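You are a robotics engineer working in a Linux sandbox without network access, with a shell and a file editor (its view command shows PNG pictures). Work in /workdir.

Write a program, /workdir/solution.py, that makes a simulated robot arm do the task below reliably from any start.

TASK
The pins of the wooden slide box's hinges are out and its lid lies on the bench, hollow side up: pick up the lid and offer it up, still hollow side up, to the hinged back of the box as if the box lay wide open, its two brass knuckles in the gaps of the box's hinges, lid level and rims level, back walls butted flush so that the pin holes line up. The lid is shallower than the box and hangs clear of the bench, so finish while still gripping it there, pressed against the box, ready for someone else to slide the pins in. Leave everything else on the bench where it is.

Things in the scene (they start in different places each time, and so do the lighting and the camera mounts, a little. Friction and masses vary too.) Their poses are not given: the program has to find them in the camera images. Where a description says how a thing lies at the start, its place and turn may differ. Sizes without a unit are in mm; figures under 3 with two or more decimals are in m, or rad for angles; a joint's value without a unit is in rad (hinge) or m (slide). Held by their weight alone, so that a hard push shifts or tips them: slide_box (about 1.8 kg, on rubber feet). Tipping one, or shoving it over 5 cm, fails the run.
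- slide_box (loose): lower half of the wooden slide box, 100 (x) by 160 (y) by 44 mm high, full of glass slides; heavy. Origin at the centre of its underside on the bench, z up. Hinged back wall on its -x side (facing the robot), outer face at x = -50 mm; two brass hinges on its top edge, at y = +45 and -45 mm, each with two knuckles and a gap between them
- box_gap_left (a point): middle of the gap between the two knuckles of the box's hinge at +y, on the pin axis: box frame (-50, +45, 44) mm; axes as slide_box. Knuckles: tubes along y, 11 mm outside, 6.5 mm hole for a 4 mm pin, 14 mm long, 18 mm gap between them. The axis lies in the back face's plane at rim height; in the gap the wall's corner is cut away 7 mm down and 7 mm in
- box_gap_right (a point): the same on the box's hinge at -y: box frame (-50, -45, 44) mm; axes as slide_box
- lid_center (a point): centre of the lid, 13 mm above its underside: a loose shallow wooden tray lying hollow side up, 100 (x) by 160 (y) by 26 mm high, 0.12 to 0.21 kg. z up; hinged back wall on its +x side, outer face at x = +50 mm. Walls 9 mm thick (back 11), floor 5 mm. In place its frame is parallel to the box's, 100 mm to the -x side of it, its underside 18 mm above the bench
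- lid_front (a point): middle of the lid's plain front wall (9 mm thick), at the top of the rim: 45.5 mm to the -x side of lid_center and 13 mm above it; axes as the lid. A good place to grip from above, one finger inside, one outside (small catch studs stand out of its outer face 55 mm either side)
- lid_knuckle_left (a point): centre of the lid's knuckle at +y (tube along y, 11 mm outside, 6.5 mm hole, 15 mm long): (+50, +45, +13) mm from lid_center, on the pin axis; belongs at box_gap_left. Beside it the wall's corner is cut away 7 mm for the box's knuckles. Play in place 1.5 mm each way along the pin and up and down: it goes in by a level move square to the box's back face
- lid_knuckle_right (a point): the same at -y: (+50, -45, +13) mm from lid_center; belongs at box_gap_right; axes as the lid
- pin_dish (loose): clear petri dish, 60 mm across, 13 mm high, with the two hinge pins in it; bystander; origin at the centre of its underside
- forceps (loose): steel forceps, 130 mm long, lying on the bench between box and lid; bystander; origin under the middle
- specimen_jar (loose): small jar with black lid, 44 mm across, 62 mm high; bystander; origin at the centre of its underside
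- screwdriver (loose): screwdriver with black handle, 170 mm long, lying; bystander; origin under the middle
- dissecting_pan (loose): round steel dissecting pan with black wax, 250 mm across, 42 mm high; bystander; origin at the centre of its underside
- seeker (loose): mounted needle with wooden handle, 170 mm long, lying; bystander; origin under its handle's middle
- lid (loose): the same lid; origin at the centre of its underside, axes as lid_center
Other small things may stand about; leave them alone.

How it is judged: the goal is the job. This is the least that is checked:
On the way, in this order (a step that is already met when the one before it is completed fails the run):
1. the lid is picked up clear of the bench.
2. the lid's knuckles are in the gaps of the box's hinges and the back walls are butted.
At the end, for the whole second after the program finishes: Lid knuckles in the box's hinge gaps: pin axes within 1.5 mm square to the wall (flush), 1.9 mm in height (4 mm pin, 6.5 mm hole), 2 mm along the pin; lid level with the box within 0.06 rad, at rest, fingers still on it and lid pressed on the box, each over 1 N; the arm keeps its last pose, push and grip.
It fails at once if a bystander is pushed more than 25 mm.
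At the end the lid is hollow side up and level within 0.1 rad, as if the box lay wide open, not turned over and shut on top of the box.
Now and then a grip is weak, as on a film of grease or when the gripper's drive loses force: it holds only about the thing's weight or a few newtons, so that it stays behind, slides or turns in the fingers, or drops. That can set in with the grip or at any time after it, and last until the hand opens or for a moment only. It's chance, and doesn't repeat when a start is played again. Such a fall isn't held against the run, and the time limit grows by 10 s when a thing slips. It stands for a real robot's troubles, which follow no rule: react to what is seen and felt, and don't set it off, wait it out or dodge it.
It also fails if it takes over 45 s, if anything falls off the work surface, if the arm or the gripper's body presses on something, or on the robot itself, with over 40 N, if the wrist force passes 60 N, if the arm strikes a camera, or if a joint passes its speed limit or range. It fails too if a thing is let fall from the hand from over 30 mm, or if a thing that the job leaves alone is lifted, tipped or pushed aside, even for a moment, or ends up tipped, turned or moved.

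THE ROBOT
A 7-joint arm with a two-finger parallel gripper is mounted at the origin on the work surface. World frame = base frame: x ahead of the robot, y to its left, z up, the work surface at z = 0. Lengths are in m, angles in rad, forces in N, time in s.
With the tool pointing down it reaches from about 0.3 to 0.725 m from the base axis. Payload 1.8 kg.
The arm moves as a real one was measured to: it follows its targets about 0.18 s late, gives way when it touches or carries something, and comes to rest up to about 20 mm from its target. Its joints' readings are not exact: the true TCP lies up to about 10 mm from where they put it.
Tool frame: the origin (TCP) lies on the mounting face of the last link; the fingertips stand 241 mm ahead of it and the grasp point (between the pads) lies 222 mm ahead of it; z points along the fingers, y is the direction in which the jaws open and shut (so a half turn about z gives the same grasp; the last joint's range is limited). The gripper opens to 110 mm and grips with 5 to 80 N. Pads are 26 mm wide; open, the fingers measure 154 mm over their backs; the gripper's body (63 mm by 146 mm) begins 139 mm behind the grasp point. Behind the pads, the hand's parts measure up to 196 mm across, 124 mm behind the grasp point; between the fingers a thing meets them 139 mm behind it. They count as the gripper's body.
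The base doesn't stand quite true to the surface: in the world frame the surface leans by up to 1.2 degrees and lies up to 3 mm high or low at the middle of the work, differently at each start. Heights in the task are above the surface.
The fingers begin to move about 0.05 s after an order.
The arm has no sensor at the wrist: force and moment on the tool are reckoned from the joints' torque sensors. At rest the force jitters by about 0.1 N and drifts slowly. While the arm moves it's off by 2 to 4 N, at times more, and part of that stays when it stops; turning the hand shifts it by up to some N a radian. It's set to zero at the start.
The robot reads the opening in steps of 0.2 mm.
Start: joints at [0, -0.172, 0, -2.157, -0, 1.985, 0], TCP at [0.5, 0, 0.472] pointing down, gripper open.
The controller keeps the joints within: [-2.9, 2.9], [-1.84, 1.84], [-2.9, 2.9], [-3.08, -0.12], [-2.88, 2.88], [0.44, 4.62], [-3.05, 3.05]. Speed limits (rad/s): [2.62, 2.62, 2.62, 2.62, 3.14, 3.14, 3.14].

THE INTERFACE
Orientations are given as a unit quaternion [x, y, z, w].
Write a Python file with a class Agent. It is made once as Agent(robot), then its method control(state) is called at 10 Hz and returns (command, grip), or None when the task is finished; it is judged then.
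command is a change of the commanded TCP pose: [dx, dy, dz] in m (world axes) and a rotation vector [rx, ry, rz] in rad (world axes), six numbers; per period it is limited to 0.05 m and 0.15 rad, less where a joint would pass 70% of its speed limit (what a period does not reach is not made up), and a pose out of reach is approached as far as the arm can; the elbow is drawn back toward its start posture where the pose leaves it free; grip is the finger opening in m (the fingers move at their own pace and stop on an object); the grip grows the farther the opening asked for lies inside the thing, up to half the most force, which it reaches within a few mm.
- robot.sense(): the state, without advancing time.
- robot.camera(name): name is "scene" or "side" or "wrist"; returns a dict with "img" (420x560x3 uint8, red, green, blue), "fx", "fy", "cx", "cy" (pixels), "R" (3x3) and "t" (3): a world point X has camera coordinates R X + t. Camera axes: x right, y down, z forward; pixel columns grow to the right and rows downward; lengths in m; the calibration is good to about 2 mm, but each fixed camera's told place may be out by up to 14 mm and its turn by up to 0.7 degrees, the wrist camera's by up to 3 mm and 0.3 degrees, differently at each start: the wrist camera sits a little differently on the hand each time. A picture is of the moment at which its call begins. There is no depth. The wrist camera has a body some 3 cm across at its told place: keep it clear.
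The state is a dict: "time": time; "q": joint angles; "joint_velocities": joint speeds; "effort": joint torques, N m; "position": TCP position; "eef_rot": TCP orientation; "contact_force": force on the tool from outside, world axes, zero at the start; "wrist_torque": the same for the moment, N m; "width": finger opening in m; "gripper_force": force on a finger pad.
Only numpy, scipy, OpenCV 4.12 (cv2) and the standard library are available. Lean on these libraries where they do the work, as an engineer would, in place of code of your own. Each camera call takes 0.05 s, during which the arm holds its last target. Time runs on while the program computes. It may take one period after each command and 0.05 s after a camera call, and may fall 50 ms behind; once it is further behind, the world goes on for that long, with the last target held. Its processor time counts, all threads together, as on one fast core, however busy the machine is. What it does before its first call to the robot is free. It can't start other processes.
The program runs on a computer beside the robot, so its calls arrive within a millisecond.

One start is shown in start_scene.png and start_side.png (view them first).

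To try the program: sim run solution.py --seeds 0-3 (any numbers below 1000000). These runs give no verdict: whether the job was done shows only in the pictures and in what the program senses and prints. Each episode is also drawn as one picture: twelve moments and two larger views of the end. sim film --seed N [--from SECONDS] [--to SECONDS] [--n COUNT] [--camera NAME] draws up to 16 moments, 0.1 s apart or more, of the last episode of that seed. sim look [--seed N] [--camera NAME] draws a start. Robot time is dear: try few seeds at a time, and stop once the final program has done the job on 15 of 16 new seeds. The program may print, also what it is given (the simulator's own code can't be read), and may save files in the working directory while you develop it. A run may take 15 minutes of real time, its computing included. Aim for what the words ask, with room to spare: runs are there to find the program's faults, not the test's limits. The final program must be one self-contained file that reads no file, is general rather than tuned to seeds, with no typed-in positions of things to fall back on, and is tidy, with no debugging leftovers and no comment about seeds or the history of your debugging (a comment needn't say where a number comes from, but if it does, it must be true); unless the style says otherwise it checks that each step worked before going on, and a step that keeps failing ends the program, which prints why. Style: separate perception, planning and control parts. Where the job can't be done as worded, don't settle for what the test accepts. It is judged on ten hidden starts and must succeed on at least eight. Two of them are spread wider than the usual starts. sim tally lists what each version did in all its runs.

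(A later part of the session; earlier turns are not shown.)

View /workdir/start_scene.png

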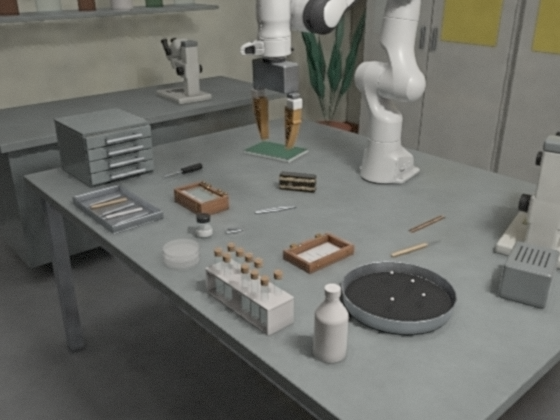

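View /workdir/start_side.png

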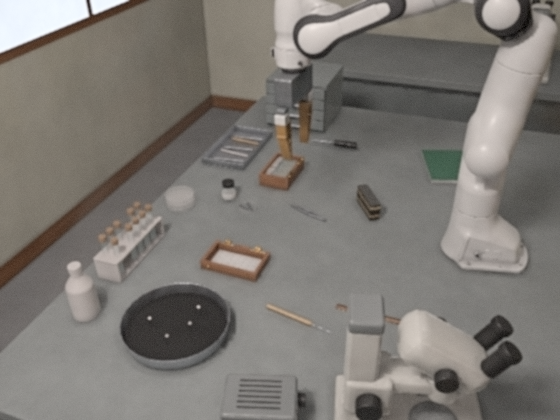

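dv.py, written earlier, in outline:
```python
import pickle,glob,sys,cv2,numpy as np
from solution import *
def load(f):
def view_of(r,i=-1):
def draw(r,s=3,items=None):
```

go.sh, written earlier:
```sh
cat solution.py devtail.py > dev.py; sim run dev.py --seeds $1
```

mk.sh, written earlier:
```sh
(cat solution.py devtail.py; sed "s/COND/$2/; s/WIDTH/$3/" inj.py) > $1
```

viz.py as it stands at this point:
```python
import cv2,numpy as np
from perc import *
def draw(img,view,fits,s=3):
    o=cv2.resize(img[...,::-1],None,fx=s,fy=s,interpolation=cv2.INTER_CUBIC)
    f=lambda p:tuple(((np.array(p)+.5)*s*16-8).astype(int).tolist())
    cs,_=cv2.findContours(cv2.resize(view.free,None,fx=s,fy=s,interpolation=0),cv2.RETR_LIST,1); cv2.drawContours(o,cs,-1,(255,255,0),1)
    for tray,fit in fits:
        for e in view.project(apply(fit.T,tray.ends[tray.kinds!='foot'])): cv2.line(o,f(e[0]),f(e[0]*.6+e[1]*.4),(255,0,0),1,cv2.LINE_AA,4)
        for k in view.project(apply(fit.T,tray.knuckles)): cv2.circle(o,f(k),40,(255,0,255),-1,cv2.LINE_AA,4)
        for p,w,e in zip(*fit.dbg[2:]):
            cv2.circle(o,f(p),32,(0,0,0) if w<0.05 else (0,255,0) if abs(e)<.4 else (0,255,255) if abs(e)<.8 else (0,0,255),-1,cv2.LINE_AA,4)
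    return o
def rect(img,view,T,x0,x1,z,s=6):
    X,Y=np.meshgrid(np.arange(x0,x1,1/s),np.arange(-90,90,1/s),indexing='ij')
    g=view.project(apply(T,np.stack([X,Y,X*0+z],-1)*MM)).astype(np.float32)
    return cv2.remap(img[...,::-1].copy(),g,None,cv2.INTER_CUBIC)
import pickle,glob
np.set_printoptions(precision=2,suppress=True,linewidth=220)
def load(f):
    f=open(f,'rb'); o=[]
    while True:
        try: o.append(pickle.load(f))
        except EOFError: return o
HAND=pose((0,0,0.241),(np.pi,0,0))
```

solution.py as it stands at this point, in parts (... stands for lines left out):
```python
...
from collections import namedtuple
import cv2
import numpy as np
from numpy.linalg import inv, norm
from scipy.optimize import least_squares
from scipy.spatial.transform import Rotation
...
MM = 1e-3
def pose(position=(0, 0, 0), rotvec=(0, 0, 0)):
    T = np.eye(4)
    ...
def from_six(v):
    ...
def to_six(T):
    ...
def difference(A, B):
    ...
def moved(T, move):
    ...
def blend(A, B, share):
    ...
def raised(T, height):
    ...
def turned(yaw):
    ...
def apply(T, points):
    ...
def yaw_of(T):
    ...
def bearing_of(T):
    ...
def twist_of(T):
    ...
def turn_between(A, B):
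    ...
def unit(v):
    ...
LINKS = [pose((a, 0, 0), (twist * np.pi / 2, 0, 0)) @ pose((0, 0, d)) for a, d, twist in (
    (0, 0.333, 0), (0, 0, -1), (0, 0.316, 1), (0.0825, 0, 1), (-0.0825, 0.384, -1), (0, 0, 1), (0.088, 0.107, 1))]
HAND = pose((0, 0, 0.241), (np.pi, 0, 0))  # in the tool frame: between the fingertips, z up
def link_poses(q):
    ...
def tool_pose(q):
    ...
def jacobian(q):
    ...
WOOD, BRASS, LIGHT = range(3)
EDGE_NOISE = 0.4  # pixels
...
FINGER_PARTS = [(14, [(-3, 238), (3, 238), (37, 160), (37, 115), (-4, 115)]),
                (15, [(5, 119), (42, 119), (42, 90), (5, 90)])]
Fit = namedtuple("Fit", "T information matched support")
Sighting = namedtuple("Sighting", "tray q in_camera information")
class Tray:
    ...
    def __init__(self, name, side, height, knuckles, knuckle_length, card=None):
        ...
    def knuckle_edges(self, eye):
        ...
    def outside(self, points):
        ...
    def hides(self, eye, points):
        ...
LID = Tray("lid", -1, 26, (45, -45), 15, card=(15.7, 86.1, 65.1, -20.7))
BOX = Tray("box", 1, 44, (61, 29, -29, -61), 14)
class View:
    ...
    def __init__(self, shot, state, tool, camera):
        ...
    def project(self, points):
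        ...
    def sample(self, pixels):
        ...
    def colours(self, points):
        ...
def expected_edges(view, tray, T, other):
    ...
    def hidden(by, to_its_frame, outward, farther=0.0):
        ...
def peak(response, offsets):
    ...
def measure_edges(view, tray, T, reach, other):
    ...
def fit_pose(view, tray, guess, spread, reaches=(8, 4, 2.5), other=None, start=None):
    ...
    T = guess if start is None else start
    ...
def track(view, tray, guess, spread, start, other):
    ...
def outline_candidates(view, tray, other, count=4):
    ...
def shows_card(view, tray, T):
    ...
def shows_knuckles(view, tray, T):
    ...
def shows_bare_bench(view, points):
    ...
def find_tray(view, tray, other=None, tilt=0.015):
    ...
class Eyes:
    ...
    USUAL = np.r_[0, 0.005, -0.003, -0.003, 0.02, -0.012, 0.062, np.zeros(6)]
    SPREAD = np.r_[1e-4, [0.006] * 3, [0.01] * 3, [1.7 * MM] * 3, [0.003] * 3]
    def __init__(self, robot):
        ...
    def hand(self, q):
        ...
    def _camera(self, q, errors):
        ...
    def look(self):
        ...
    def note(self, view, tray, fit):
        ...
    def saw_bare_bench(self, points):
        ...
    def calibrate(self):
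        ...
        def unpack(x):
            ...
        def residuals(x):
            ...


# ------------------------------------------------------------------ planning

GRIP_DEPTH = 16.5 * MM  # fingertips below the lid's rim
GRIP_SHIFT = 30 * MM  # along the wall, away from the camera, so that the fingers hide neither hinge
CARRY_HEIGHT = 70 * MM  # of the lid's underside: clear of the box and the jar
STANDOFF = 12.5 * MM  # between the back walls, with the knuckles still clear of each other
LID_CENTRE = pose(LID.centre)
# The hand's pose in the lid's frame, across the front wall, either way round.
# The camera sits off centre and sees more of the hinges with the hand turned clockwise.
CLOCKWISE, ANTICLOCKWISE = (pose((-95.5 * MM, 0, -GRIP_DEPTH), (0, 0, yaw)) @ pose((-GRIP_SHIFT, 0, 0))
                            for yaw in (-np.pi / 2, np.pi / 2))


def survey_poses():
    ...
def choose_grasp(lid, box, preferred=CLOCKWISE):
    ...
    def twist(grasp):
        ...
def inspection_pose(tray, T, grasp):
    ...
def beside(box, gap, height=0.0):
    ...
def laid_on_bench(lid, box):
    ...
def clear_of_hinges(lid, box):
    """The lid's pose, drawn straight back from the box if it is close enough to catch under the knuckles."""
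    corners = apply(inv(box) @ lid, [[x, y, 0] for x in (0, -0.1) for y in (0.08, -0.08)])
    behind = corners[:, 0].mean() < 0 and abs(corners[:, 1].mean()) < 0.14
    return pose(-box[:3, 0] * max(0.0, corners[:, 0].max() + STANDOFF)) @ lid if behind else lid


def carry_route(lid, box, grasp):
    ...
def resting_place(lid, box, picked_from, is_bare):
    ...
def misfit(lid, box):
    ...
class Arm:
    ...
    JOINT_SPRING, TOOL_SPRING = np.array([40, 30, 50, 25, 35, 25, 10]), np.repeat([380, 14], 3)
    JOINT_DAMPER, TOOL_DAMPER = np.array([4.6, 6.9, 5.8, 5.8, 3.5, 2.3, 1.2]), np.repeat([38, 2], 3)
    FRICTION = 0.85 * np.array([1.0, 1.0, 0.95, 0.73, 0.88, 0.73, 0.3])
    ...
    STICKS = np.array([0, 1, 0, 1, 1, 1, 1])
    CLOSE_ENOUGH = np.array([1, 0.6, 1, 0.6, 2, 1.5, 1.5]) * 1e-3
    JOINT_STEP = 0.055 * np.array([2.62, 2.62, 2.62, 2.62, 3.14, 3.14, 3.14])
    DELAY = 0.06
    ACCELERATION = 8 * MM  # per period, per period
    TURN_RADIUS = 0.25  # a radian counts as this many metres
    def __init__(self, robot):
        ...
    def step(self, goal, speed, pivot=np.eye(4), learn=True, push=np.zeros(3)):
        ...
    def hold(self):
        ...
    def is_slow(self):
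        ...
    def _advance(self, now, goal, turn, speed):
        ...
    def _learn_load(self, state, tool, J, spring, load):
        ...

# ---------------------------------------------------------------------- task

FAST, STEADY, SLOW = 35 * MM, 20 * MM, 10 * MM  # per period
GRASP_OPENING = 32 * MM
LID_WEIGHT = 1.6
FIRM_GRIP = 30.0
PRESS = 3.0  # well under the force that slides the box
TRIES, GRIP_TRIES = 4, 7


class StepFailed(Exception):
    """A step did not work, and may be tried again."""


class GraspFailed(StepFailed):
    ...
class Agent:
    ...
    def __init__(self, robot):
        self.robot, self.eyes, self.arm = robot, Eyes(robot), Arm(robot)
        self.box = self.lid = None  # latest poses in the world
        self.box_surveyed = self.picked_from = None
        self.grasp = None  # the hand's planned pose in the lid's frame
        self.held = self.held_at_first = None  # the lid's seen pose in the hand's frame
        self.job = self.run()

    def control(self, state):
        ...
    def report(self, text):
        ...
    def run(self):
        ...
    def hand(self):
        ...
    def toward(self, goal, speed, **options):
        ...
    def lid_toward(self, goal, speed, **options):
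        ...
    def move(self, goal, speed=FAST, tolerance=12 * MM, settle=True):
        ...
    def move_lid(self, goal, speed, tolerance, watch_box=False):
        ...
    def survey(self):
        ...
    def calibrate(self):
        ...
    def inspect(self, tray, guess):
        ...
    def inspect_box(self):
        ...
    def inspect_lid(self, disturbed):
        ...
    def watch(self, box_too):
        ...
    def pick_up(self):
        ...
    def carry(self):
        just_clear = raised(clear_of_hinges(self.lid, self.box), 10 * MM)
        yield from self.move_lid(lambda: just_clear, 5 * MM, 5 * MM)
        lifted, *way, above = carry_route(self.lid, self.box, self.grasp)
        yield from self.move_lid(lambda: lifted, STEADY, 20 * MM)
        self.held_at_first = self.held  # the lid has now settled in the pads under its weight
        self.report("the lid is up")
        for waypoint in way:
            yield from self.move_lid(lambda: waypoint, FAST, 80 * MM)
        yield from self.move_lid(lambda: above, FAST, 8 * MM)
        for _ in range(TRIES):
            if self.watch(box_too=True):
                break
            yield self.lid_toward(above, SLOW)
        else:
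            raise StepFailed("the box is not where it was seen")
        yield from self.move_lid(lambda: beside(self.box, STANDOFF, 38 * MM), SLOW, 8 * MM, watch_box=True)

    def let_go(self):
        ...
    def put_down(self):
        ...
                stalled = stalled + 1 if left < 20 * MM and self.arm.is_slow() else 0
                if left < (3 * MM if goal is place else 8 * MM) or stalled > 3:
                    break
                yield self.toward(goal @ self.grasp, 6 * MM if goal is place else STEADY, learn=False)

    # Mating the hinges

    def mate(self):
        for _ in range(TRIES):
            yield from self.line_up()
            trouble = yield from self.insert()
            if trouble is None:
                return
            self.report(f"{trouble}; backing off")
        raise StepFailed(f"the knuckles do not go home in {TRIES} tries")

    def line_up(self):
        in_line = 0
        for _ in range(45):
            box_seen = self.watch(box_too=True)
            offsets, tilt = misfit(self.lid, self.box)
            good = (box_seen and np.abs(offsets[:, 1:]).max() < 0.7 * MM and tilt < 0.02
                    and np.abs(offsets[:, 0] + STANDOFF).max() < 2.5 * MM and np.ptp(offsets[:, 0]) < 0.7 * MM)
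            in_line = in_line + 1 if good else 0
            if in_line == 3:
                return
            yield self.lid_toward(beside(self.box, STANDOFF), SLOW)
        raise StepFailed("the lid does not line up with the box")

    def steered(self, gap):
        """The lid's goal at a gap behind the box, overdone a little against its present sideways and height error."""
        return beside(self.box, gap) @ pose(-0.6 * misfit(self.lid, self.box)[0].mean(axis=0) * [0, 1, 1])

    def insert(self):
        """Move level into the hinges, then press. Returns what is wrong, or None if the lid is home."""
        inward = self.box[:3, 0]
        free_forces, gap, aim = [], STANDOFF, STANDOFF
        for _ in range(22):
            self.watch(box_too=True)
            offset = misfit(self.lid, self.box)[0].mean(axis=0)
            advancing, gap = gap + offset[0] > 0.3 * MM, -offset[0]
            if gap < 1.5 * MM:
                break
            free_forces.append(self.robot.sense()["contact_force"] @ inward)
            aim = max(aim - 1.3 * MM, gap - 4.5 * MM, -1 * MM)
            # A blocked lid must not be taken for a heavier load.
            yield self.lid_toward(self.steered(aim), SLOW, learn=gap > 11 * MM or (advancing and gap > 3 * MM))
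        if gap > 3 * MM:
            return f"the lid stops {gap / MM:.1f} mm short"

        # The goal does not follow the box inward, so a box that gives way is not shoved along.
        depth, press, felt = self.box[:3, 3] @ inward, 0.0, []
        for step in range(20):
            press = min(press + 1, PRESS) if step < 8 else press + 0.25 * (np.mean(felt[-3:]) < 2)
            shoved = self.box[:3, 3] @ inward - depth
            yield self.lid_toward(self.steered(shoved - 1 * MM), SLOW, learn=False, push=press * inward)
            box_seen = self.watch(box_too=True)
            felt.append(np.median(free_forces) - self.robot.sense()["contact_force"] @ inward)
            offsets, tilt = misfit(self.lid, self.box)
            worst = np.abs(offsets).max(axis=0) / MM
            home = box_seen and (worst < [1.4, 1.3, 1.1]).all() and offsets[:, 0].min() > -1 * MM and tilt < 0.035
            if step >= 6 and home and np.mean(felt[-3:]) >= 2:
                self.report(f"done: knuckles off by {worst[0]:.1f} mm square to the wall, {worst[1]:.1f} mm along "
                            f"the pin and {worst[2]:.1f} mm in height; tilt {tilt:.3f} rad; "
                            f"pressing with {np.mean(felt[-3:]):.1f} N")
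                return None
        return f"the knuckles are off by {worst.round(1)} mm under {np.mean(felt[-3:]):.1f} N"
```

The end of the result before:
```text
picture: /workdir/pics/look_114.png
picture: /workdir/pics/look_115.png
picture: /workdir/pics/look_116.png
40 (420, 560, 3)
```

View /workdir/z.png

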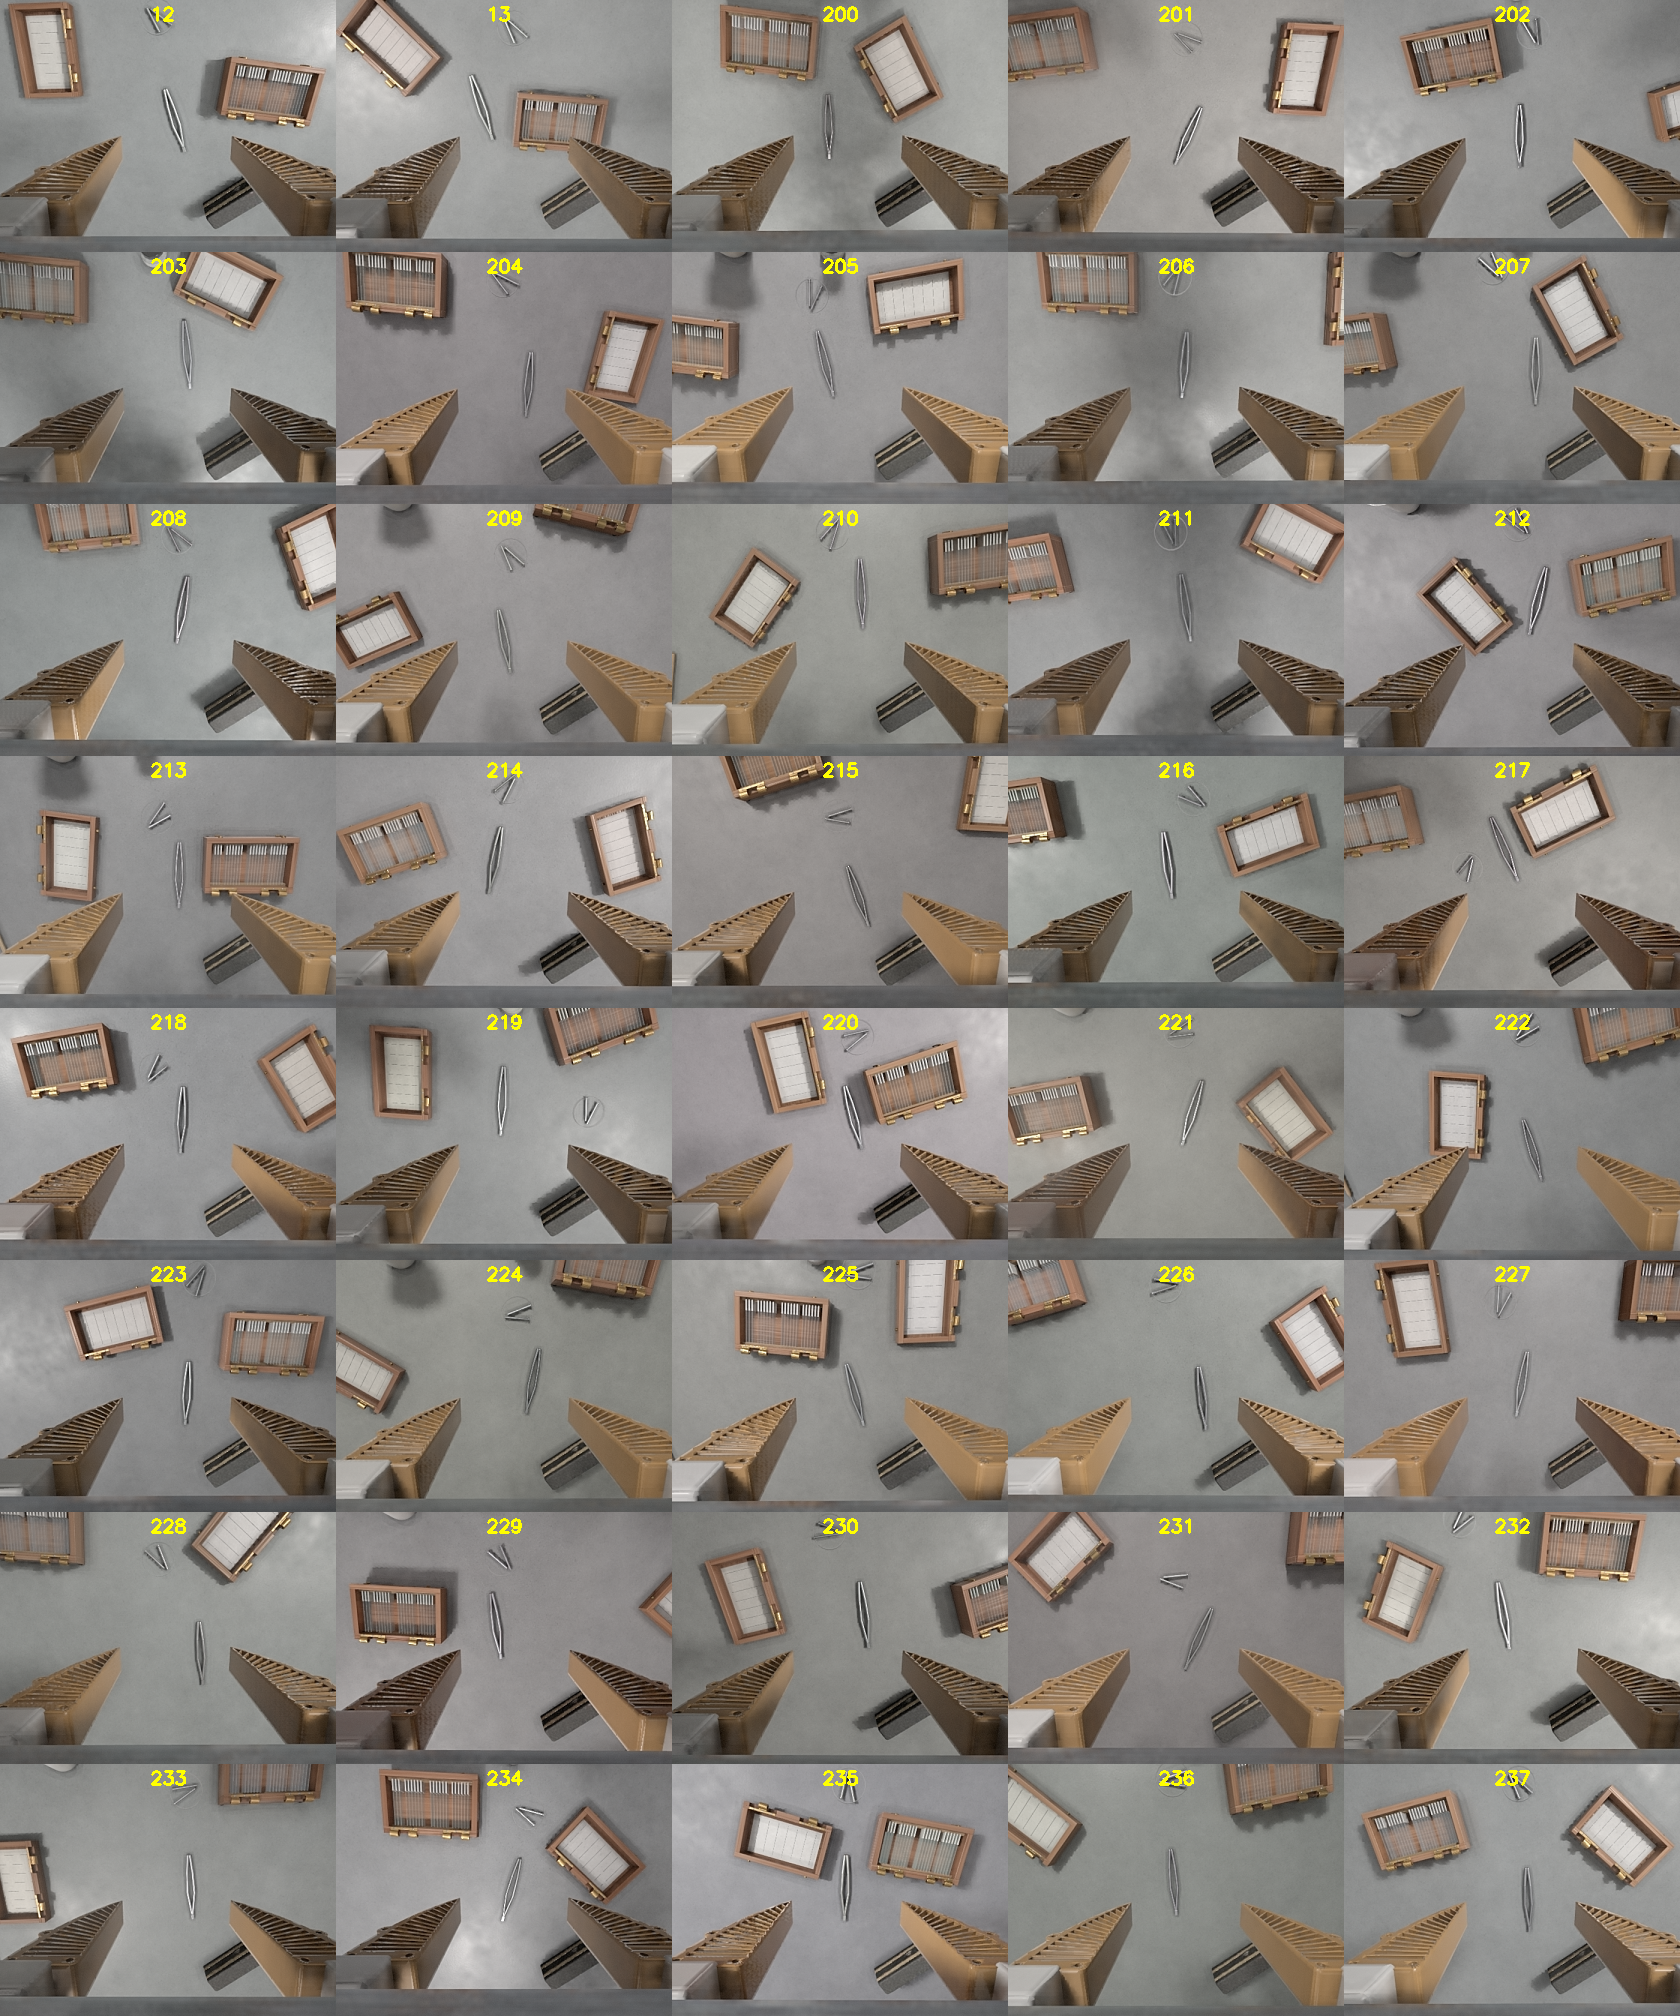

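```bash
cd /workdir && python3 - <<'E'
s=open('solution.py').read()
def rep(a,b):
    global s
    assert s.count(a)==1,(s.count(a),a)
    s=s.replace(a,b)
rep('''STANDOFF = 12.5 * MM  # between the back walls, with the knuckles still clear of each other
''','''STANDOFF = 8 * MM  # between the back walls as the lid comes down: small, as things may stand close behind
KNUCKLE = 11 * MM  # outside diameter
''')
rep("corners[:, 0].max() + STANDOFF))","corners[:, 0].max() + KNUCKLE + 2 * MM))")
a=s.index('    def mate(self):'); b=s.index('    def steered(')
s=s[:a]+'''    def mate(self):
        for _ in range(TRIES):
            trouble = ((yield from self.line_up(KNUCKLE)) or (yield from self.line_up(0.0))
                       or (yield from self.insert()))
            if trouble is None:
                return
            self.report(f"{trouble}; backing off")
            height = misfit(self.lid, self.box)[0][:, 2].mean()
            for lift in (0.0, KNUCKLE):
                yield from self.move_lid(lambda: beside(self.box, STANDOFF, height + lift), 5 * MM, 2.5 * MM, True)
        raise StepFailed(f"the lid is not home after {TRIES} tries: {trouble}")

    def line_up(self, height):
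        """Gently lower the lid behind the box to a height above its place. Returns what is wrong, or None."""
        in_line = stalled = 0
        lowest = np.inf
        for _ in range(40):
            box_seen = self.watch(box_too=True)
            offsets, tilt = misfit(self.lid, self.box)
            offsets -= [-STANDOFF, 0, height]
            good = (box_seen and (np.abs(offsets) < [1.5 * MM, 0.7 * MM, 0.7 * MM + 0.2 * height]).all()
                    and np.ptp(offsets[:, 0]) < 0.7 * MM and tilt < 0.02)
            in_line = in_line + 1 if good else 0
            if in_line == 3:
                return None
            above = offsets[:, 2].mean()
            stalled = stalled + 1 if above > max(4 * MM, lowest - 0.5 * MM) else 0
            lowest = min(lowest, above)
            if stalled == 6:
                return f"something stands in the lid's way {(height + above) / MM:.0f} mm above its place"
            goal = beside(self.box, STANDOFF, height + max(0.0, above - 7 * MM))
            yield self.lid_toward(goal, 4 * MM, learn=not stalled)
        return "the lid does not line up with the box"

'''+s[b:]
rep('learn=gap > 11 * MM or (advancing and gap > 3 * MM))','learn=advancing and gap > 3 * MM)')
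open('solution.py','w').write(s)
E
sh go.sh 12,13,235; sim tally | tail -2
```

```text
seed 12: ran (20.62 s, 0.27 s of it while the program computed)
  peaks (forces smoothed over 0.04 s; joint_speed as a share of its limit): {'wrist_N': 4.17, 'joint_speed': 0.57}
  printed:
      9.1 s: the lid is up
     19.3 s: done: knuckles off by 0.1 mm square to the wall, 0.3 mm along the pin and 0.8 mm in height; tilt 0.002 rad; pressing with 2.6 N
    file d/r_1799221527015286468.pk cal [ -0.    5.3  -3.   -3.8  20.2 -13.5  61.2  -0.2  -0.1  -0.    0.   -0.1  -0.1]
seed 13: stopped at 45.00 s: out of time (45.0 s, 0.52 s of it while the program computed)
  peaks (forces smoothed over 0.04 s; joint_speed as a share of its limit): {'wrist_N': 11.37, 'joint_speed': 0.43}
  printed:
      9.5 s: the lid is up
     15.4 s: something stands in the lid's way 40 mm above its place; backing off
     19.0 s: the lid has slipped in the fingers; gripping afresh
     26.7 s: the lid is up
     29.6 s: something stands in the lid's way 41 mm above its place; backing off
     29.8 s: the lid has slipped in the fingers; gripping afresh
     38.2 s: the lid is up
     41.1 s: something stands in the lid's way 40 mm above its place; backing off
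     41.3 s: the lid has slipped in the fingers; gripping afresh
seed 235: ran (18.54 s, 0.19 s of it while the program computed)
  peaks (forces smoothed over 0.04 s; joint_speed as a share of its limit): {'wrist_N': 4.1, 'joint_speed': 0.42}
  printed:
      8.6 s: the lid is up
     17.2 s: done: knuckles off by 0.3 mm square to the wall, 0.1 mm along the pin and 0.8 mm in height; tilt 0.002 rad; pressing with 4.8 N
    file d/r_1799221527017997881.pk cal [ 0.   4.9 -2.8 -3.  18.1 -8.3 61.3  0.5 -0.5 -0.1  0.9  0.7 -0.1]
seed 12 drawn, picture: /workdir/pics/film_31_12.png
seed 13 drawn, picture: /workdir/pics/film_31_13.png
seed 235 drawn, picture: /workdir/pics/film_31_235.png
3 run
version 16, dev.py: 3 runs, on seeds 12-13,235; peak wrist force 11 N, highest fall 0 mm, largest shift of a thing to be left alone 0 mm
The program as it stands hasn't run.
```

```bash
cd /workdir && ls d | tail -3; for i in -3 -2 -1; do python3 - $i <<'E'
from dv import *
f=sorted(glob.glob('d/r_*'))[int(sys.argv[1])]; L=load(f); print(f,L[-1]['st']['time'])
for r in L:
    st=r['st']
    if 'mate' in r['ph'] and st['time']<20.5: print('%5.2f %-16s'%(st['time'],r['ph'][-16:]),' '.join('%s%d/%.2f'%(n[0],x[2],x[3]) for n,x in r['fits'][:2]),len(r['fits']),to_six(inv(r['box'])@r['lid'])*1e3,(to_six(r['grasp']@r['held'])*1e3)[2:5],st['contact_force']@r['box'][:3,:3])
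E
done
```

```text
r_1799221527015286468.pk
r_1799221527017997881.pk
r_1799221527093766300.pk
d/r_1799221527015286468.pk 19.2667
13.12 mate/line_up     l56/0.89 b14/0.93 4 [-9.   4.2 41.3  5.3 -0.8 -5.6] [-0.1 -6.8 11. ] [-1.9  0.1 -0.2]
13.32 mate/line_up     l50/0.83 b18/0.90 2 [-9.6  2.3 39.9 -4.3  1.4 -1.1] [-0.1 -7.4 10.5] [-1.4  1.  -1.1]
13.47 mate/line_up     l52/0.87 b17/0.89 2 [-9.5  3.1 39.5  5.   0.8 -0.7] [-0.1 -7.1 10.7] [-2.5 -0.2 -1. ]
13.62 mate/line_up     l52/0.87 b19/0.95 2 [-9.1  3.5 38.1 11.3  0.1  2.6] [-0.  -7.6 10. ] [ 0.2 -1.5  0.9]
13.77 mate/line_up     l51/0.85 b18/0.90 2 [-8.8  1.3 35.8  3.6 -0.2  4.9] [-0.1 -7.3 10.4] [-0.8  0.2 -1.1]
13.92 mate/line_up     l50/0.83 b21/1.00 2 [-8.9 -0.4 33.3 -4.4  0.6  2.9] [-0.1 -7.4 10.5] [ 0.1 -0.4  1.8]
14.07 mate/line_up     l53/0.88 b20/1.00 2 [-8.3  0.8 31.5  4.4  0.8 -9.6] [-0.1 -6.4 11.5] [-0.2 -0.6  0.1]
14.22 mate/line_up     l55/0.92 b21/0.91 2 [-7.7  2.8 29.2 10.2  0.4 -5.2] [-0.1 -6.1 11.6] [-1.1 -1.3 -0.8]
14.37 mate/line_up     l53/0.88 b22/0.88 2 [-7.9  1.3 26.7  3.1 -0.6 -1.3] [-0.1 -6.2 11.4] [ 0.3 -0.3 -1. ]
14.52 mate/line_up     l54/0.90 b22/0.92 2 [-8.4 -0.5 24.3 -1.7 -1.6  1.2] [-0.1 -5.3 10.5] [-1.3 -1.8 -0.4]
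14.67 mate/line_up     l52/0.87 b18/0.72 6 [-8.7  0.2 21.9  3.2  1.   1.7] [-0.1 -5.1 13.4] [ 0.3  0.8 -2.3]
14.82 mate/line_up     l52/0.87 b22/0.88 2 [-8.2  1.2 19.1  5.9  0.5  0.1] [-0.2 -5.3 12.4] [ 0.8 -2.   0. ]
14.97 mate/line_up     l53/0.88 b32/0.94 2 [-8.   0.1 16.4  1.5 -1.3  2.1] [-0.2 -4.8 12.2] [-0.3 -1.7  0.2]
15.12 mate/line_up     l55/0.92 b28/0.88 2 [-8.4 -0.9 13.2 -4.9 -1.3 -0.8] [-0.1 -6.4 10.7] [-0.4 -1.7 -2.1]
15.27 mate/line_up     l55/0.92 b26/0.90 2 [-8.4 -0.5 11.  -1.   1.6 -5.5] [-0.2 -5.3 12.8] [-1.6 -2.7 -1.4]
15.42 mate/line_up     l54/0.90 b27/0.93 2 [-8.4  0.9 10.3 -0.3  0.3 -3.6] [-0.1 -6.9 11.4] [-0.2 -0.2 -1.8]
15.57 mate/line_up     l57/0.95 b26/0.93 2 [-8.2  0.2 10.8 -1.1 -0.4 -0.3] [-0.1 -5.9 11.8] [-1.  -0.1 -0.1]
15.72 mate/line_up     l56/0.93 b27/0.90 2 [-8.1 -0.  11.2 -0.7 -2.3 -1.7] [-0.1 -6.3 11.1] [-1.9  0.6 -0.5]
15.87 mate/line_up     l55/0.92 b30/0.94 4 [-8.3 -0.3 11.8 -2.  -3.5 -0.1] [-0.1 -7.1 10.7] [-2.1 -0.1 -1.7]
16.07 mate/line_up     l50/0.93 b26/0.87 2 [-8.4 -0.5 11.6 -2.5 -0.8  1.7] [ 0.  -6.  12.7] [-2.4 -0.4 -1.3]
16.22 mate/line_up     l57/0.95 b27/0.93 2 [-8.2  0.1 10.3  2.3 -1.1  1.5] [-0.1 -5.4 11.9] [ 0.1 -0.5  0.1]
16.37 mate/line_up     l56/0.93 b28/0.90 2 [-7.5  0.4  7.3  3.1 -2.1 -0.9] [-0.1 -5.7 11.8] [ 0.4 -2.   0.2]
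16.52 mate/line_up     l54/0.90 b29/0.94 2 [-8.1 -0.1  3.8 -1.1 -0.3 -0.1] [-0.1 -5.7 11.3] [-1.3 -0.8 -0.6]
16.67 mate/line_up     l54/0.90 b28/0.90 2 [-8.1 -0.4  1.3 -2.  -0.8 -0.4] [-0.1 -6.2 10.5] [-0.3 -0.2  0.3]
16.82 mate/line_up     l56/0.93 b29/0.85 2 [-8.6  0.1 -0.   1.8 -0.2  0.4] [-0.1 -5.7  9.9] [ 0.4 -0.6  0.6]
16.97 mate/line_up     l56/0.93 b27/0.82 2 [-8.7  0.1 -0.3  0.5  0.1 -1.1] [-0.1 -6.  10.1] [ 0.1 -0.9  0.8]
17.12 mate/insert      l54/0.90 b32/0.94 4 [-8.4 -0.2  0.  -3.3  0.2 -0.3] [-0.1 -6.1 10.5] [-0.5 -1.3 -0.9]
17.32 mate/insert      l56/0.93 b29/0.85 2 [-8.4 -0.5  0.1 -2.4  0.1  0.5] [-0.1 -6.  10.6] [-1.2 -1.9 -2.6]
17.47 mate/insert      l57/0.95 b28/0.82 2 [-7.8 -0.2  0.4 -0.8 -1.2 -0.2] [-0.1 -6.  10.2] [-1.6 -1.6 -1.9]
17.62 mate/insert      l53/0.88 b26/0.79 2 [-6.4  0.1  0.7 -0.9  0.3 -0.8] [-0.1 -5.6 12.3] [ 0.1 -1.7 -1.2]
17.77 mate/insert      l56/0.93 b29/0.91 2 [-4.9  0.3  0.4 -0.1 -0.7 -0.3] [-0.1 -6.1 11.2] [-1.1 -1.6 -1.6]
17.92 mate/insert      l58/0.97 b29/0.88 2 [-3.5  0.2  0.2  2.  -1.3  1.5] [-0.2 -5.3 11.1] [-2.1 -1.3 -1.3]
18.07 mate/insert      l54/0.90 b27/0.93 2 [-2.3 -0.1 -0.2  1.2 -0.8  2.4] [-0.2 -5.4 11.3] [-2.  -0.6 -1.7]
18.22 mate/insert      l57/0.95 b28/0.90 2 [-1.  -0.5 -0.  -1.5 -1.1  3.6] [-0.2 -5.7 11.1] [-3.4 -0.2 -1.3]
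18.37 mate/insert      l58/0.97 b24/0.77 2 [-0.4 -0.4 -0.  -5.3 -1.5  0.8] [-0.1 -7.9 10.1] [-2.2  0.  -0.5]
18.52 mate/insert      l56/0.93 b27/0.87 2 [-0.  -0.3 -0.4 -3.4 -0.2 -2.6] [-0.1 -8.  11. ] [-4.3 -0.8 -1.1]
18.67 mate/insert      l56/0.93 b24/0.80 2 [ 0.1 -0.4 -0.6  0.4 -0.1 -3.1] [-0.1 -7.2 10.8] [-3.9 -1.6 -0.9]
18.82 mate/insert      l57/0.95 b24/0.80 2 [ 0.  -0.5 -0.6  1.9 -0.6 -2.1] [-0.1 -6.5 10.3] [-3.9 -1.1  0.1]
18.97 mate/insert      l57/0.95 b26/0.84 2 [ 0.1 -0.4 -0.7  0.5  1.2 -1.6] [-0.1 -6.5 11.9] [-3.7 -1.2  0.7]
19.12 mate/insert      l54/0.90 b26/0.84 2 [-0.  -0.3 -0.7 -1.8  2.1 -1.3] [-0.2 -6.1 13.2] [-3.8 -0.8 -0.1]
d/r_1799221527017997881.pk 17.1917
11.64 mate/line_up     l68/0.93 b26/0.84 4 [-9.7  1.9 39.4 -0.4 -1.9  1. ] [-0.9  9.3 13. ] [ 1.3 -4.6  1.6]
11.84 mate/line_up     l68/0.93 b27/0.84 2 [-9.3  1.1 38.6 -2.1 -0.9  0.4] [-0.9  8.9 12.8] [ 0.8 -3.9  0.6]
11.99 mate/line_up     l69/0.95 b20/0.74 2 [-8.6  1.2 38.2 -2.2 -3.7 -1.4] [-0.8  8.7 12.4] [-0.5 -4.  -1.2]
12.14 mate/line_up     l67/0.92 b26/0.81 2 [-8.2  1.5 35.8  0.5 -3.2  0.3] [-0.8  9.4 12.8] [ 0.6 -1.9 -0.1]
12.29 mate/line_up     l67/0.92 b25/0.78 2 [-8.6  1.2 33.1  0.1  0.8  0.1] [-0.9  8.7 14.5] [ 0.8 -3.8  0.3]
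12.44 mate/line_up     l71/0.97 b29/0.88 2 [-8.3  0.6 31.5 -1.6  0.1  0.8] [-0.9  8.9 14.1] [ 2.4 -1.9  1.7]
12.59 mate/line_up     l67/0.92 b29/0.88 2 [-8.   0.6 29.1 -2.3 -0.8  1.4] [-0.9  8.7 14.3] [ 1.9 -3.7 -1.1]
12.74 mate/line_up     l69/0.95 b29/0.91 2 [-8.2  0.6 26.4 -1.4 -0.5  1.1] [-0.9  8.7 14.6] [-0.6 -2.7  0.2]
12.89 mate/line_up     l68/0.93 b29/0.91 2 [-8.2  0.5 23.9 -0.6 -0.7  0.9] [-0.9  8.5 15.2] [ 0.8 -2.7  0.1]
13.04 mate/line_up     l68/0.93 b31/0.84 2 [-8.2  0.3 21.2  0.3 -1.4  1.4] [-0.9  8.8 14.7] [ 1.4 -2.5 -1. ]
13.19 mate/line_up     l67/0.92 b33/0.85 2 [-8.1  0.2 18.2 -0.2 -3.   0.6] [-0.8  8.9 13.9] [ 0.9 -3.1 -0.3]
13.34 mate/line_up     l67/0.92 b33/0.85 2 [-8.2  0.  15.5 -1.1 -3.  -0.9] [-0.8  9.3 13.7] [ 0.9 -3.4 -0.1]
13.49 mate/line_up     l69/0.95 b34/0.89 2 [-8.1 -0.1 12.7 -0.1 -2.2  0.1] [-0.9  9.9 13.4] [ 0.1 -5.2 -0.9]
13.64 mate/line_up     l68/0.93 b32/0.78 2 [-8.3 -0.2 10.7 -1.  -0.7 -0.3] [-0.8  9.4 13.4] [-0.2 -4.4 -2.6]
13.79 mate/line_up     l67/0.92 b34/0.83 4 [-8.5 -0.5 10.5 -4.2  0.3 -0.4] [-0.8  8.2 14. ] [ 0.1 -3.1 -1.4]
13.99 mate/line_up     l67/0.92 b32/0.78 2 [-8.3 -0.3 10.6 -2.1  0.4 -0.9] [-0.9  9.4 13.9] [ 0.3 -3.6 -0.1]
14.14 mate/line_up     l68/0.93 b32/0.78 2 [-7.8  0.1 10.  -0.4 -1.6  0.3] [-0.8  8.7 13.6] [ 0.4 -3.5 -0.6]
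14.29 mate/line_up     l65/0.89 b31/0.78 2 [-7.7  0.1  6.9  0.4 -2.5  0.7] [-0.9  9.4 14.2] [ 0.2 -1.6 -1. ]
14.44 mate/line_up     l65/0.89 b31/0.84 2 [-8.3 -0.   3.6 -0.7  0.1 -0.1] [-0.9  8.7 14.2] [ 3.  -3.1  0.1]
14.59 mate/line_up     l66/0.90 b29/0.78 2 [-7.9 -0.   1.7 -1.3 -0.9 -1.1] [-0.8  8.4 14.1] [ 2.  -2.8 -0.3]
14.74 mate/line_up     l68/0.93 b31/0.78 2 [-8.   0.1  0.3 -1.7 -0.9 -0.8] [-0.8  8.5 13.6] [ 1.6 -3.9 -0.8]
14.89 mate/line_up     l67/0.92 b33/0.82 2 [-8.  -0.   0.2 -1.5 -0.9 -0.1] [-0.8  8.6 13.8] [ 1.6 -4.1 -1.2]
15.04 mate/insert      l69/0.95 b32/0.80 4 [-7.8 -0.4  0.1 -0.7 -0.7  1. ] [-0.8  8.7 14.3] [ 1.2 -3.6 -1.1]
15.24 mate/insert      l68/0.93 b31/0.78 2 [-7.9 -0.5  0.2 -1.  -0.9  0.3] [-0.8  8.5 14. ] [ 0.7 -3.3 -1. ]
15.39 mate/insert      l68/0.93 b32/0.80 2 [-7.5 -0.3  0.5 -1.9 -1.8 -0.1] [-0.8  8.  13.6] [ 1.5 -2.9 -0.3]
15.54 mate/insert      l68/0.93 b32/0.80 2 [-6.3 -0.   0.7 -0.8 -2.6 -0.4] [-0.8  8.3 13.9] [ 1.6 -4.1 -0.3]
15.69 mate/insert      l68/0.93 b33/0.77 2 [-4.9 -0.   0.7 -0.2 -2.6 -0.4] [-0.9  8.5 14.3] [ 1.8 -3.3 -0.7]
15.84 mate/insert      l69/0.95 b35/0.81 2 [-3.5 -0.4  0.5 -0.2 -2.8 -1.1] [-0.9  9.  13.9] [ 2.  -4.2 -0.3]
15.99 mate/insert      l67/0.92 b32/0.80 2 [-2.1 -0.4  0.2 -0.4 -2.8 -0.8] [-0.8  8.8 13.8] [ 1.  -5.3 -1.2]
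16.14 mate/insert      l69/0.95 b35/0.85 2 [-0.5 -0.2  0.1 -0.7 -2.9 -0.3] [-0.8  8.7 14. ] [-0.3 -4.3 -1.2]
16.29 mate/insert      l68/0.93 b34/0.83 2 [-0.4  0.  -0.7 -1.4 -1.   0.6] [-0.9  8.2 13.7] [-1.1 -4.  -1.7]
16.44 mate/insert      l66/0.90 b35/0.85 2 [-0.2  0.1 -0.7 -1.2  0.8  3.3] [-0.8  8.9 14.6] [-1.9 -4.3 -3.1]
16.59 mate/insert      l67/0.92 b34/0.83 2 [-0.   0.1 -0.8 -0.7  0.9  4.5] [-0.9  9.1 14.2] [-2.7 -4.  -1.5]
16.74 mate/insert      l64/0.88 b34/0.83 2 [-0.1  0.1 -0.7 -1.5  1.   4.4] [-1.   8.9 14.2] [-3.2 -4.2 -2.2]
16.89 mate/insert      l66/0.90 b33/0.80 2 [-0.   0.2 -0.8 -0.8  1.   4.6] [-1.   9.1 14.5] [-3.2 -4.1 -2.2]
17.04 mate/insert      l65/0.89 b33/0.80 2 [-0.1  0.1 -0.8 -0.9  2.   3.7] [-1.1  9.3 15.5] [-3.7 -4.1 -2.5]
d/r_1799221527093766300.pk 44.9167
14.43 mate/line_up     l64/0.91 b36/0.97 4 [-11.3  -1.   40.7 -10.7   4.5  -0.6] [ 0.4 -3.4 19.4] [ 6.4  6.  -0.2]
14.63 mate/line_up     l65/0.89 b35/0.95 2 [-10.   -0.3  41.1  -6.7   4.3  -1.4] [ 0.3 -1.7 20.3] [ 7.1  5.3 -3.6]
14.78 mate/line_up     l65/0.88 b30/0.97 2 [-8.6 -0.9 40.7 -9.4 -0.2  0.8] [ 0.4 -3.9 19.9] [5.9 3.7 1.8]
14.93 mate/line_up     l63/0.86 b31/0.94 2 [ -7.7  -1.2  40.6 -16.5  -2.2  -0.7] [ 0.4 -9.9 20.7] [3.3 5.5 2.5]
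15.08 mate/line_up     l63/0.86 b32/0.97 2 [ -7.4  -1.2  40.5 -19.6  -2.7  -0.8] [  0.4 -12.9  20.9] [2.8 5.6 3.1]
15.23 mate/line_up     l63/0.86 b32/0.97 2 [ -7.4  -1.4  40.4 -21.4  -3.   -0.4] [  0.5 -15.3  21.1] [3.4 6.8 3.1]
15.38 mate/move_lid    l64/0.88 b33/1.00 6 [ -7.2  -1.8  40.5 -22.   -3.5  -3. ] [  0.4 -16.7  21.7] [3.9 6.4 3.3]
15.63 mate/move_lid    l65/0.88 b33/1.00 2 [ -7.1  -1.9  40.6 -21.8  -3.2  -3.3] [  0.4 -17.4  21.9] [3.4 6.3 3.1]
15.78 mate/move_lid    l65/0.88 b33/1.00 2 [ -7.   -2.3  40.6 -19.7  -4.   -4.1] [  0.4 -17.1  22.1] [4.9 7.  2. ]
15.93 mate/move_lid    l64/0.86 b34/1.00 2 [ -8.   -2.9  42.5 -10.8   0.   -3.3] [  0.3 -11.   22.4] [ 4.   5.6 -1.5]
16.08 mate/move_lid    l66/0.89 b35/1.00 2 [-9.6 -3.4 46.2 -6.7  2.8 -3.7] [ 0.3 -9.6 22.9] [ 5.8  3.  -2.3]
16.23 mate/move_lid    l67/0.91 b35/1.00 2 [-9.  -3.4 50.7 -5.6  0.8 -1.1] [ 0.3 -7.9 21.5] [ 4.4  4.6 -1.8]
16.38 mate/move_lid    l67/0.91 b35/0.92 2 [-8.4 -3.6 53.5 -5.5 -2.1  0.2] [ 0.3 -6.9 21. ] [ 5.1  4.6 -0.8]
16.53 mate/move_lid    l66/0.89 b35/0.92 2 [-8.4 -3.6 53.3 -4.8 -1.6  0.8] [ 0.2 -6.6 20.5] [ 5.6  4.6 -1.6]
16.68 mate/move_lid    l66/0.89 b35/0.97 2 [-9.  -3.3 51.8 -4.5  1.7  0.8] [ 0.2 -6.7 20.6] [ 7.8  5.3 -0.2]
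16.83 mate/move_lid    l69/0.93 b31/0.94 2 [-9.5 -3.  51.  -4.7  4.2 -0.3] [ 0.3 -7.5 20.7] [ 6.8  6.3 -1.4]
16.98 mate/move_lid    l67/0.91 b32/0.97 2 [-9.4 -2.6 50.9 -4.   4.9  0.4] [ 0.2 -7.3 20.8] [ 8.   4.8 -0.7]
17.13 mate/line_up     l68/0.92 b33/1.00 4 [-9.2 -1.3 50.8 -6.   5.6  2.1] [ 0.1 -8.9 22.1] [ 7.6  5.3 -1.6]
17.33 mate/line_up     l68/0.92 b32/1.00 2 [-9.  -0.8 50.9 -6.   5.5  3.1] [ 0.1 -8.8 22.3] [ 5.5  6.5 -1. ]
17.48 mate/line_up     l66/0.89 b34/1.00 2 [-7.9 -0.7 50.1 -6.4  1.9  4. ] [ 0.1 -8.8 22.2] [5.5 6.1 0.6]
17.63 mate/line_up     l69/0.93 b31/0.94 2 [-7.9 -0.5 46.6 -5.9 -0.3  5.2] [ 0.2 -8.5 21.8] [ 5.8  3.7 -0.7]
17.78 mate/line_up     l65/0.88 b33/0.97 2 [-8.9 -0.3 43.4 -5.2  1.   3.6] [ 0.2 -8.5 22.4] [ 6.   3.7 -1.6]
17.93 mate/line_up     l65/0.88 b33/1.00 2 [-8.6 -0.3 41.4 -5.  -1.   0.4] [  0.3 -10.1  22.5] [4.4 4.6 3.2]
18.08 mate/line_up     l68/0.92 b34/0.97 2 [-7.2 -0.2 41.  -9.6 -6.  -2.2] [  0.4 -15.8  22.3] [3.2 5.6 4.2]
18.23 mate/line_up     l66/0.90 b29/0.97 2 [ -5.8  -0.4  40.9 -15.1  -8.3   0.2] [  0.6 -21.4  20.5] [2.9 4.3 4.2]
18.38 mate/line_up     l66/0.90 b31/1.00 2 [ -5.5  -0.2  40.2 -24.7  -7.7  -0.7] [  0.9 -31.7  20.2] [3.2 5.5 3.6]
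18.53 mate/line_up     l66/0.90 b30/1.00 2 [ -5.1  -0.1  40.3 -27.3  -8.1  -1.2] [  1.2 -38.5  20.1] [4.1 4.4 3.7]
18.68 mate/line_up     l65/0.89 b30/1.00 2 [ -4.7  -0.   40.6 -24.3  -9.3  -0. ] [  1.5 -44.5  19.7] [4.7 4.4 3.7]
18.83 mate/line_up     l62/0.85 b30/1.00 2 [ -4.7   0.   40.2 -25.1  -9.4  -2.2] [  1.7 -54.7  19.5] [4.5 4.9 5.2]
```

```bash
cd /workdir && python3 - <<'E'
from dv import *
for f in sorted(glob.glob('d/r_*')):
    L=load(f); I=[r for r in L if r['ph'].endswith('insert')]
    if not I: continue
    Z=np.array([to_six(inv(r['box'])@r['lid'])[:3]*1e3 for r in I]); k=len(Z)-1
    while k>0 and Z[k,0]>-1.5: k-=1
    print(len(I),'z before',Z[max(k-2,0):k+1,2],'after',Z[k+1:,2][[0,1,2,-1]] if len(Z)-k>3 else '', 'y',Z[-1,1].round(1))
E
```

```text
18 z before [1.8 1.6 1.3] after [1.  0.9 1.  1. ] y -0.6
22 z before [-0.2  0.   0.1] after [-0.2 -0.1  0.  -0.4] y -0.2
18 z before [0.3 0.6 0.2] after [ 0.1 -0.4 -0.4 -0.3] y 0.5
18 z before [-0.1 -0.1 -0. ] after [0.4 0.4 0.2 0. ] y -0.8
18 z before [-0.3  0.1  0.5] after [ 0.6  0.3 -0.  -0.2] y -0.4
23 z before [0.3 0.7 0.7] after [ 0.2 -0.4 -0.5 -0.3] y -0.0
18 z before [-0.2  0.1  0.4] after [ 0.5  0.  -0.1 -0.1] y 0.3
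12 z before [0.1 0.2 0.3] after  y 0.1
16 z before [-0.2  0.1  0.5] after [ 0.4  0.1 -0.1 -0.1] y -0.3
18 z before [-0.2 -0.   0.3] after [ 0.4  0.2  0.  -0.1] y 0.1
24 z before [0.5 0.9 0.6] after [ 0.  -0.4 -0.4 -0.6] y 0.1
18 z before [-0.2  0.1  0.4] after [ 0.5  0.1 -0.1 -0.1] y -0.3
18 z before [-0.5 -0.   0.6] after [ 1.   0.4 -0.1 -0.1] y -0.5
18 z before [0.  0.1 0.1] after [ 0.1  0.3 -0.4 -0.6] y 0.5
28 z before [-0.3 -0.1  0.5] after [ 0.9  0.6  0.  -0.1] y -0.4
88 z before [-1.  -1.1 -1.1] after  y -0.3
18 z before [ 0.1 -0.1 -0.1] after [0.4 0.7 0.3 0.5] y -0.1
18 z before [ 0.  -0.   0.1] after [ 0.3 -0.1 -0.5 -0.4] y 0.0
32 z before [-0.3  0.2  0.5] after [ 0.5  0.2 -0.1 -0.3] y -0.2
19 z before [0.1 0.  0.2] after [ 0.2 -0.  -0.5 -0.4] y -0.1
14 z before [ 0.4  0.2 -0.2] after [-0.  -0.  -0.4 -0.7] y -0.3
14 z before [0.7 0.5 0.2] after [ 0.1 -0.7 -0.7 -0.8] y 0.1
```

```bash
cd /workdir && python3 - <<'E'
s=open('solution.py').read()
def rep(a,b):
    global s
    assert s.count(a)==1,(s.count(a),a)
    s=s.replace(a,b)
rep('''        for _ in range(TRIES):
            trouble = ((yield''','''        while True:
            trouble = ((yield''')
rep('''            self.report(f"{trouble}; backing off")
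''','''            self.failed_offers += 1
            if self.failed_offers == TRIES:
                raise StepFailed(f"{TRIES} offers have failed: {trouble}")
            self.report(f"{trouble}; backing off")
''')
rep('''        raise StepFailed(f"the lid is not home after {TRIES} tries: {trouble}")
''','')
rep('TRIES, GRIP_TRIES = 4, 7','TRIES, GRIP_TRIES = 3, 7')
rep('''        self.job = self.run()
''','''        self.failed_offers = 0
        self.job = self.run()
''')
rep('stalled == 6','stalled == 5')
rep('beside(self.box, STANDOFF, 38 * MM), SLOW, 8 * MM, watch_box=True)','beside(self.box, STANDOFF, 50 * MM), SLOW, 4 * MM, watch_box=True)')
rep('''        """The lid's goal at a gap behind the box, overdone a little against its present sideways and height error."""
        return beside(self.box, gap) @ pose(''','''        """The lid's goal at a gap behind the box, overdone a little against its present sideways and height error."""
        return beside(self.box, gap, SINK) @ pose(''')
rep('''PRESS = 3.0  # well under the force that slides the box
''','''PRESS = 3.0  # well under the force that slides the box
SINK = 0.5 * MM  # how far the hand sinks as it starts to press
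''')
open('solution.py','w').write(s)
E
sh mk.sh inj1.py 'abs(r[1])<.2 and r[2]>.04' 0.0105 && sh mk.sh inj2.py 'abs(r[1])<.2 and r[2]>.04' 0.0195 && sh mk.sh inj3.py 'abs(r[0])<.001 and abs(r[1])<.01 and r[2]<.005' 0.0195
sim run inj1.py --seeds 15; sim run inj2.py --seeds 16; sim run inj3.py --seeds 17; sim tally | tail -4
```

```text
seed 15: ran (33.47 s, 0.33 s of it while the program computed)
  peaks (forces smoothed over 0.04 s; joint_speed as a share of its limit): {'wrist_N': 3.98, 'joint_speed': 0.59}
  printed:
      9.9 s: the lid is up
    inject 12.175 [  58.4 -188.7   52.2   -8.5   28.  1387.8]
     12.3 s: the grip has gone weak; gripping afresh
     21.5 s: the lid is up
     32.2 s: done: knuckles off by 0.3 mm square to the wall, 0.5 mm along the pin and 0.5 mm in height; tilt 0.001 rad; pressing with 4.2 N
    file d/r_1799221674952601678.pk cal [ -0.    2.6  -3.   -1.9  16.6 -10.9  67.2   0.4  -0.7  -0.6   1.1   0.8   0.5]
seed 15 drawn, picture: /workdir/pics/film_32_15.png
1 run
seed 16: ran (32.32 s, 0.92 s of it while the program computed)
  peaks (forces smoothed over 0.04 s; joint_speed as a share of its limit): {'wrist_N': 13.7, 'joint_speed': 0.42}
  printed:
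     12.6 s: the lid is up
    inject 15.0417 [-40.4 168.6  55.7  -8.9   1.6 409.7]
     15.2 s: the grip has gone weak; gripping afresh
     23.2 s: the lid is up
     31.0 s: done: knuckles off by 0.3 mm square to the wall, 0.3 mm along the pin and 0.3 mm in height; tilt 0.003 rad; pressing with 4.7 N
    file d/r_1799221786002144285.pk cal [ 0.   6.  -2.8 -3.5 24.8 -9.9 58.6 -0.1 -0.6  0.   0.7 -0.4 -0.4]
seed 16 drawn, picture: /workdir/pics/film_33_16.png
1 run
seed 17: ran (36.02 s, 0.32 s of it while the program computed)
  peaks (forces smoothed over 0.04 s; joint_speed as a share of its limit): {'wrist_N': 9.53, 'joint_speed': 0.55}
  printed:
      8.6 s: the lid is up
    inject 17.1667 [-0.3 -0.4  0.2  0.  -2.8 -0.8]
     17.3 s: the grip has gone weak; gripping afresh
     23.8 s: the lid is up
     34.7 s: done: knuckles off by 0.1 mm square to the wall, 1.1 mm along the pin and 0.7 mm in height; tilt 0.003 rad; pressing with 3.2 N
    file d/r_1799221857083247648.pk cal [ -0.    4.4  -3.7  -2.6  22.2 -10.5  57.4  -0.4   0.7  -0.   -0.8  -1.   -0.5]
seed 17 drawn, picture: /workdir/pics/film_34_17.png
1 run
version 17, inj1.py: 1 runs, on seeds 15; peak wrist force 4 N, highest fall 0 mm, largest shift of a thing to be left alone 0 mm
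version 18, inj2.py: 1 runs, on seeds 16; peak wrist force 14 N, highest fall 42 mm, largest shift of a thing to be left alone 0 mm
version 19, inj3.py: 1 runs, on seeds 17; peak wrist force 10 N, highest fall 2 mm, largest shift of a thing to be left alone 0 mm
The program as it stands hasn't run.
```

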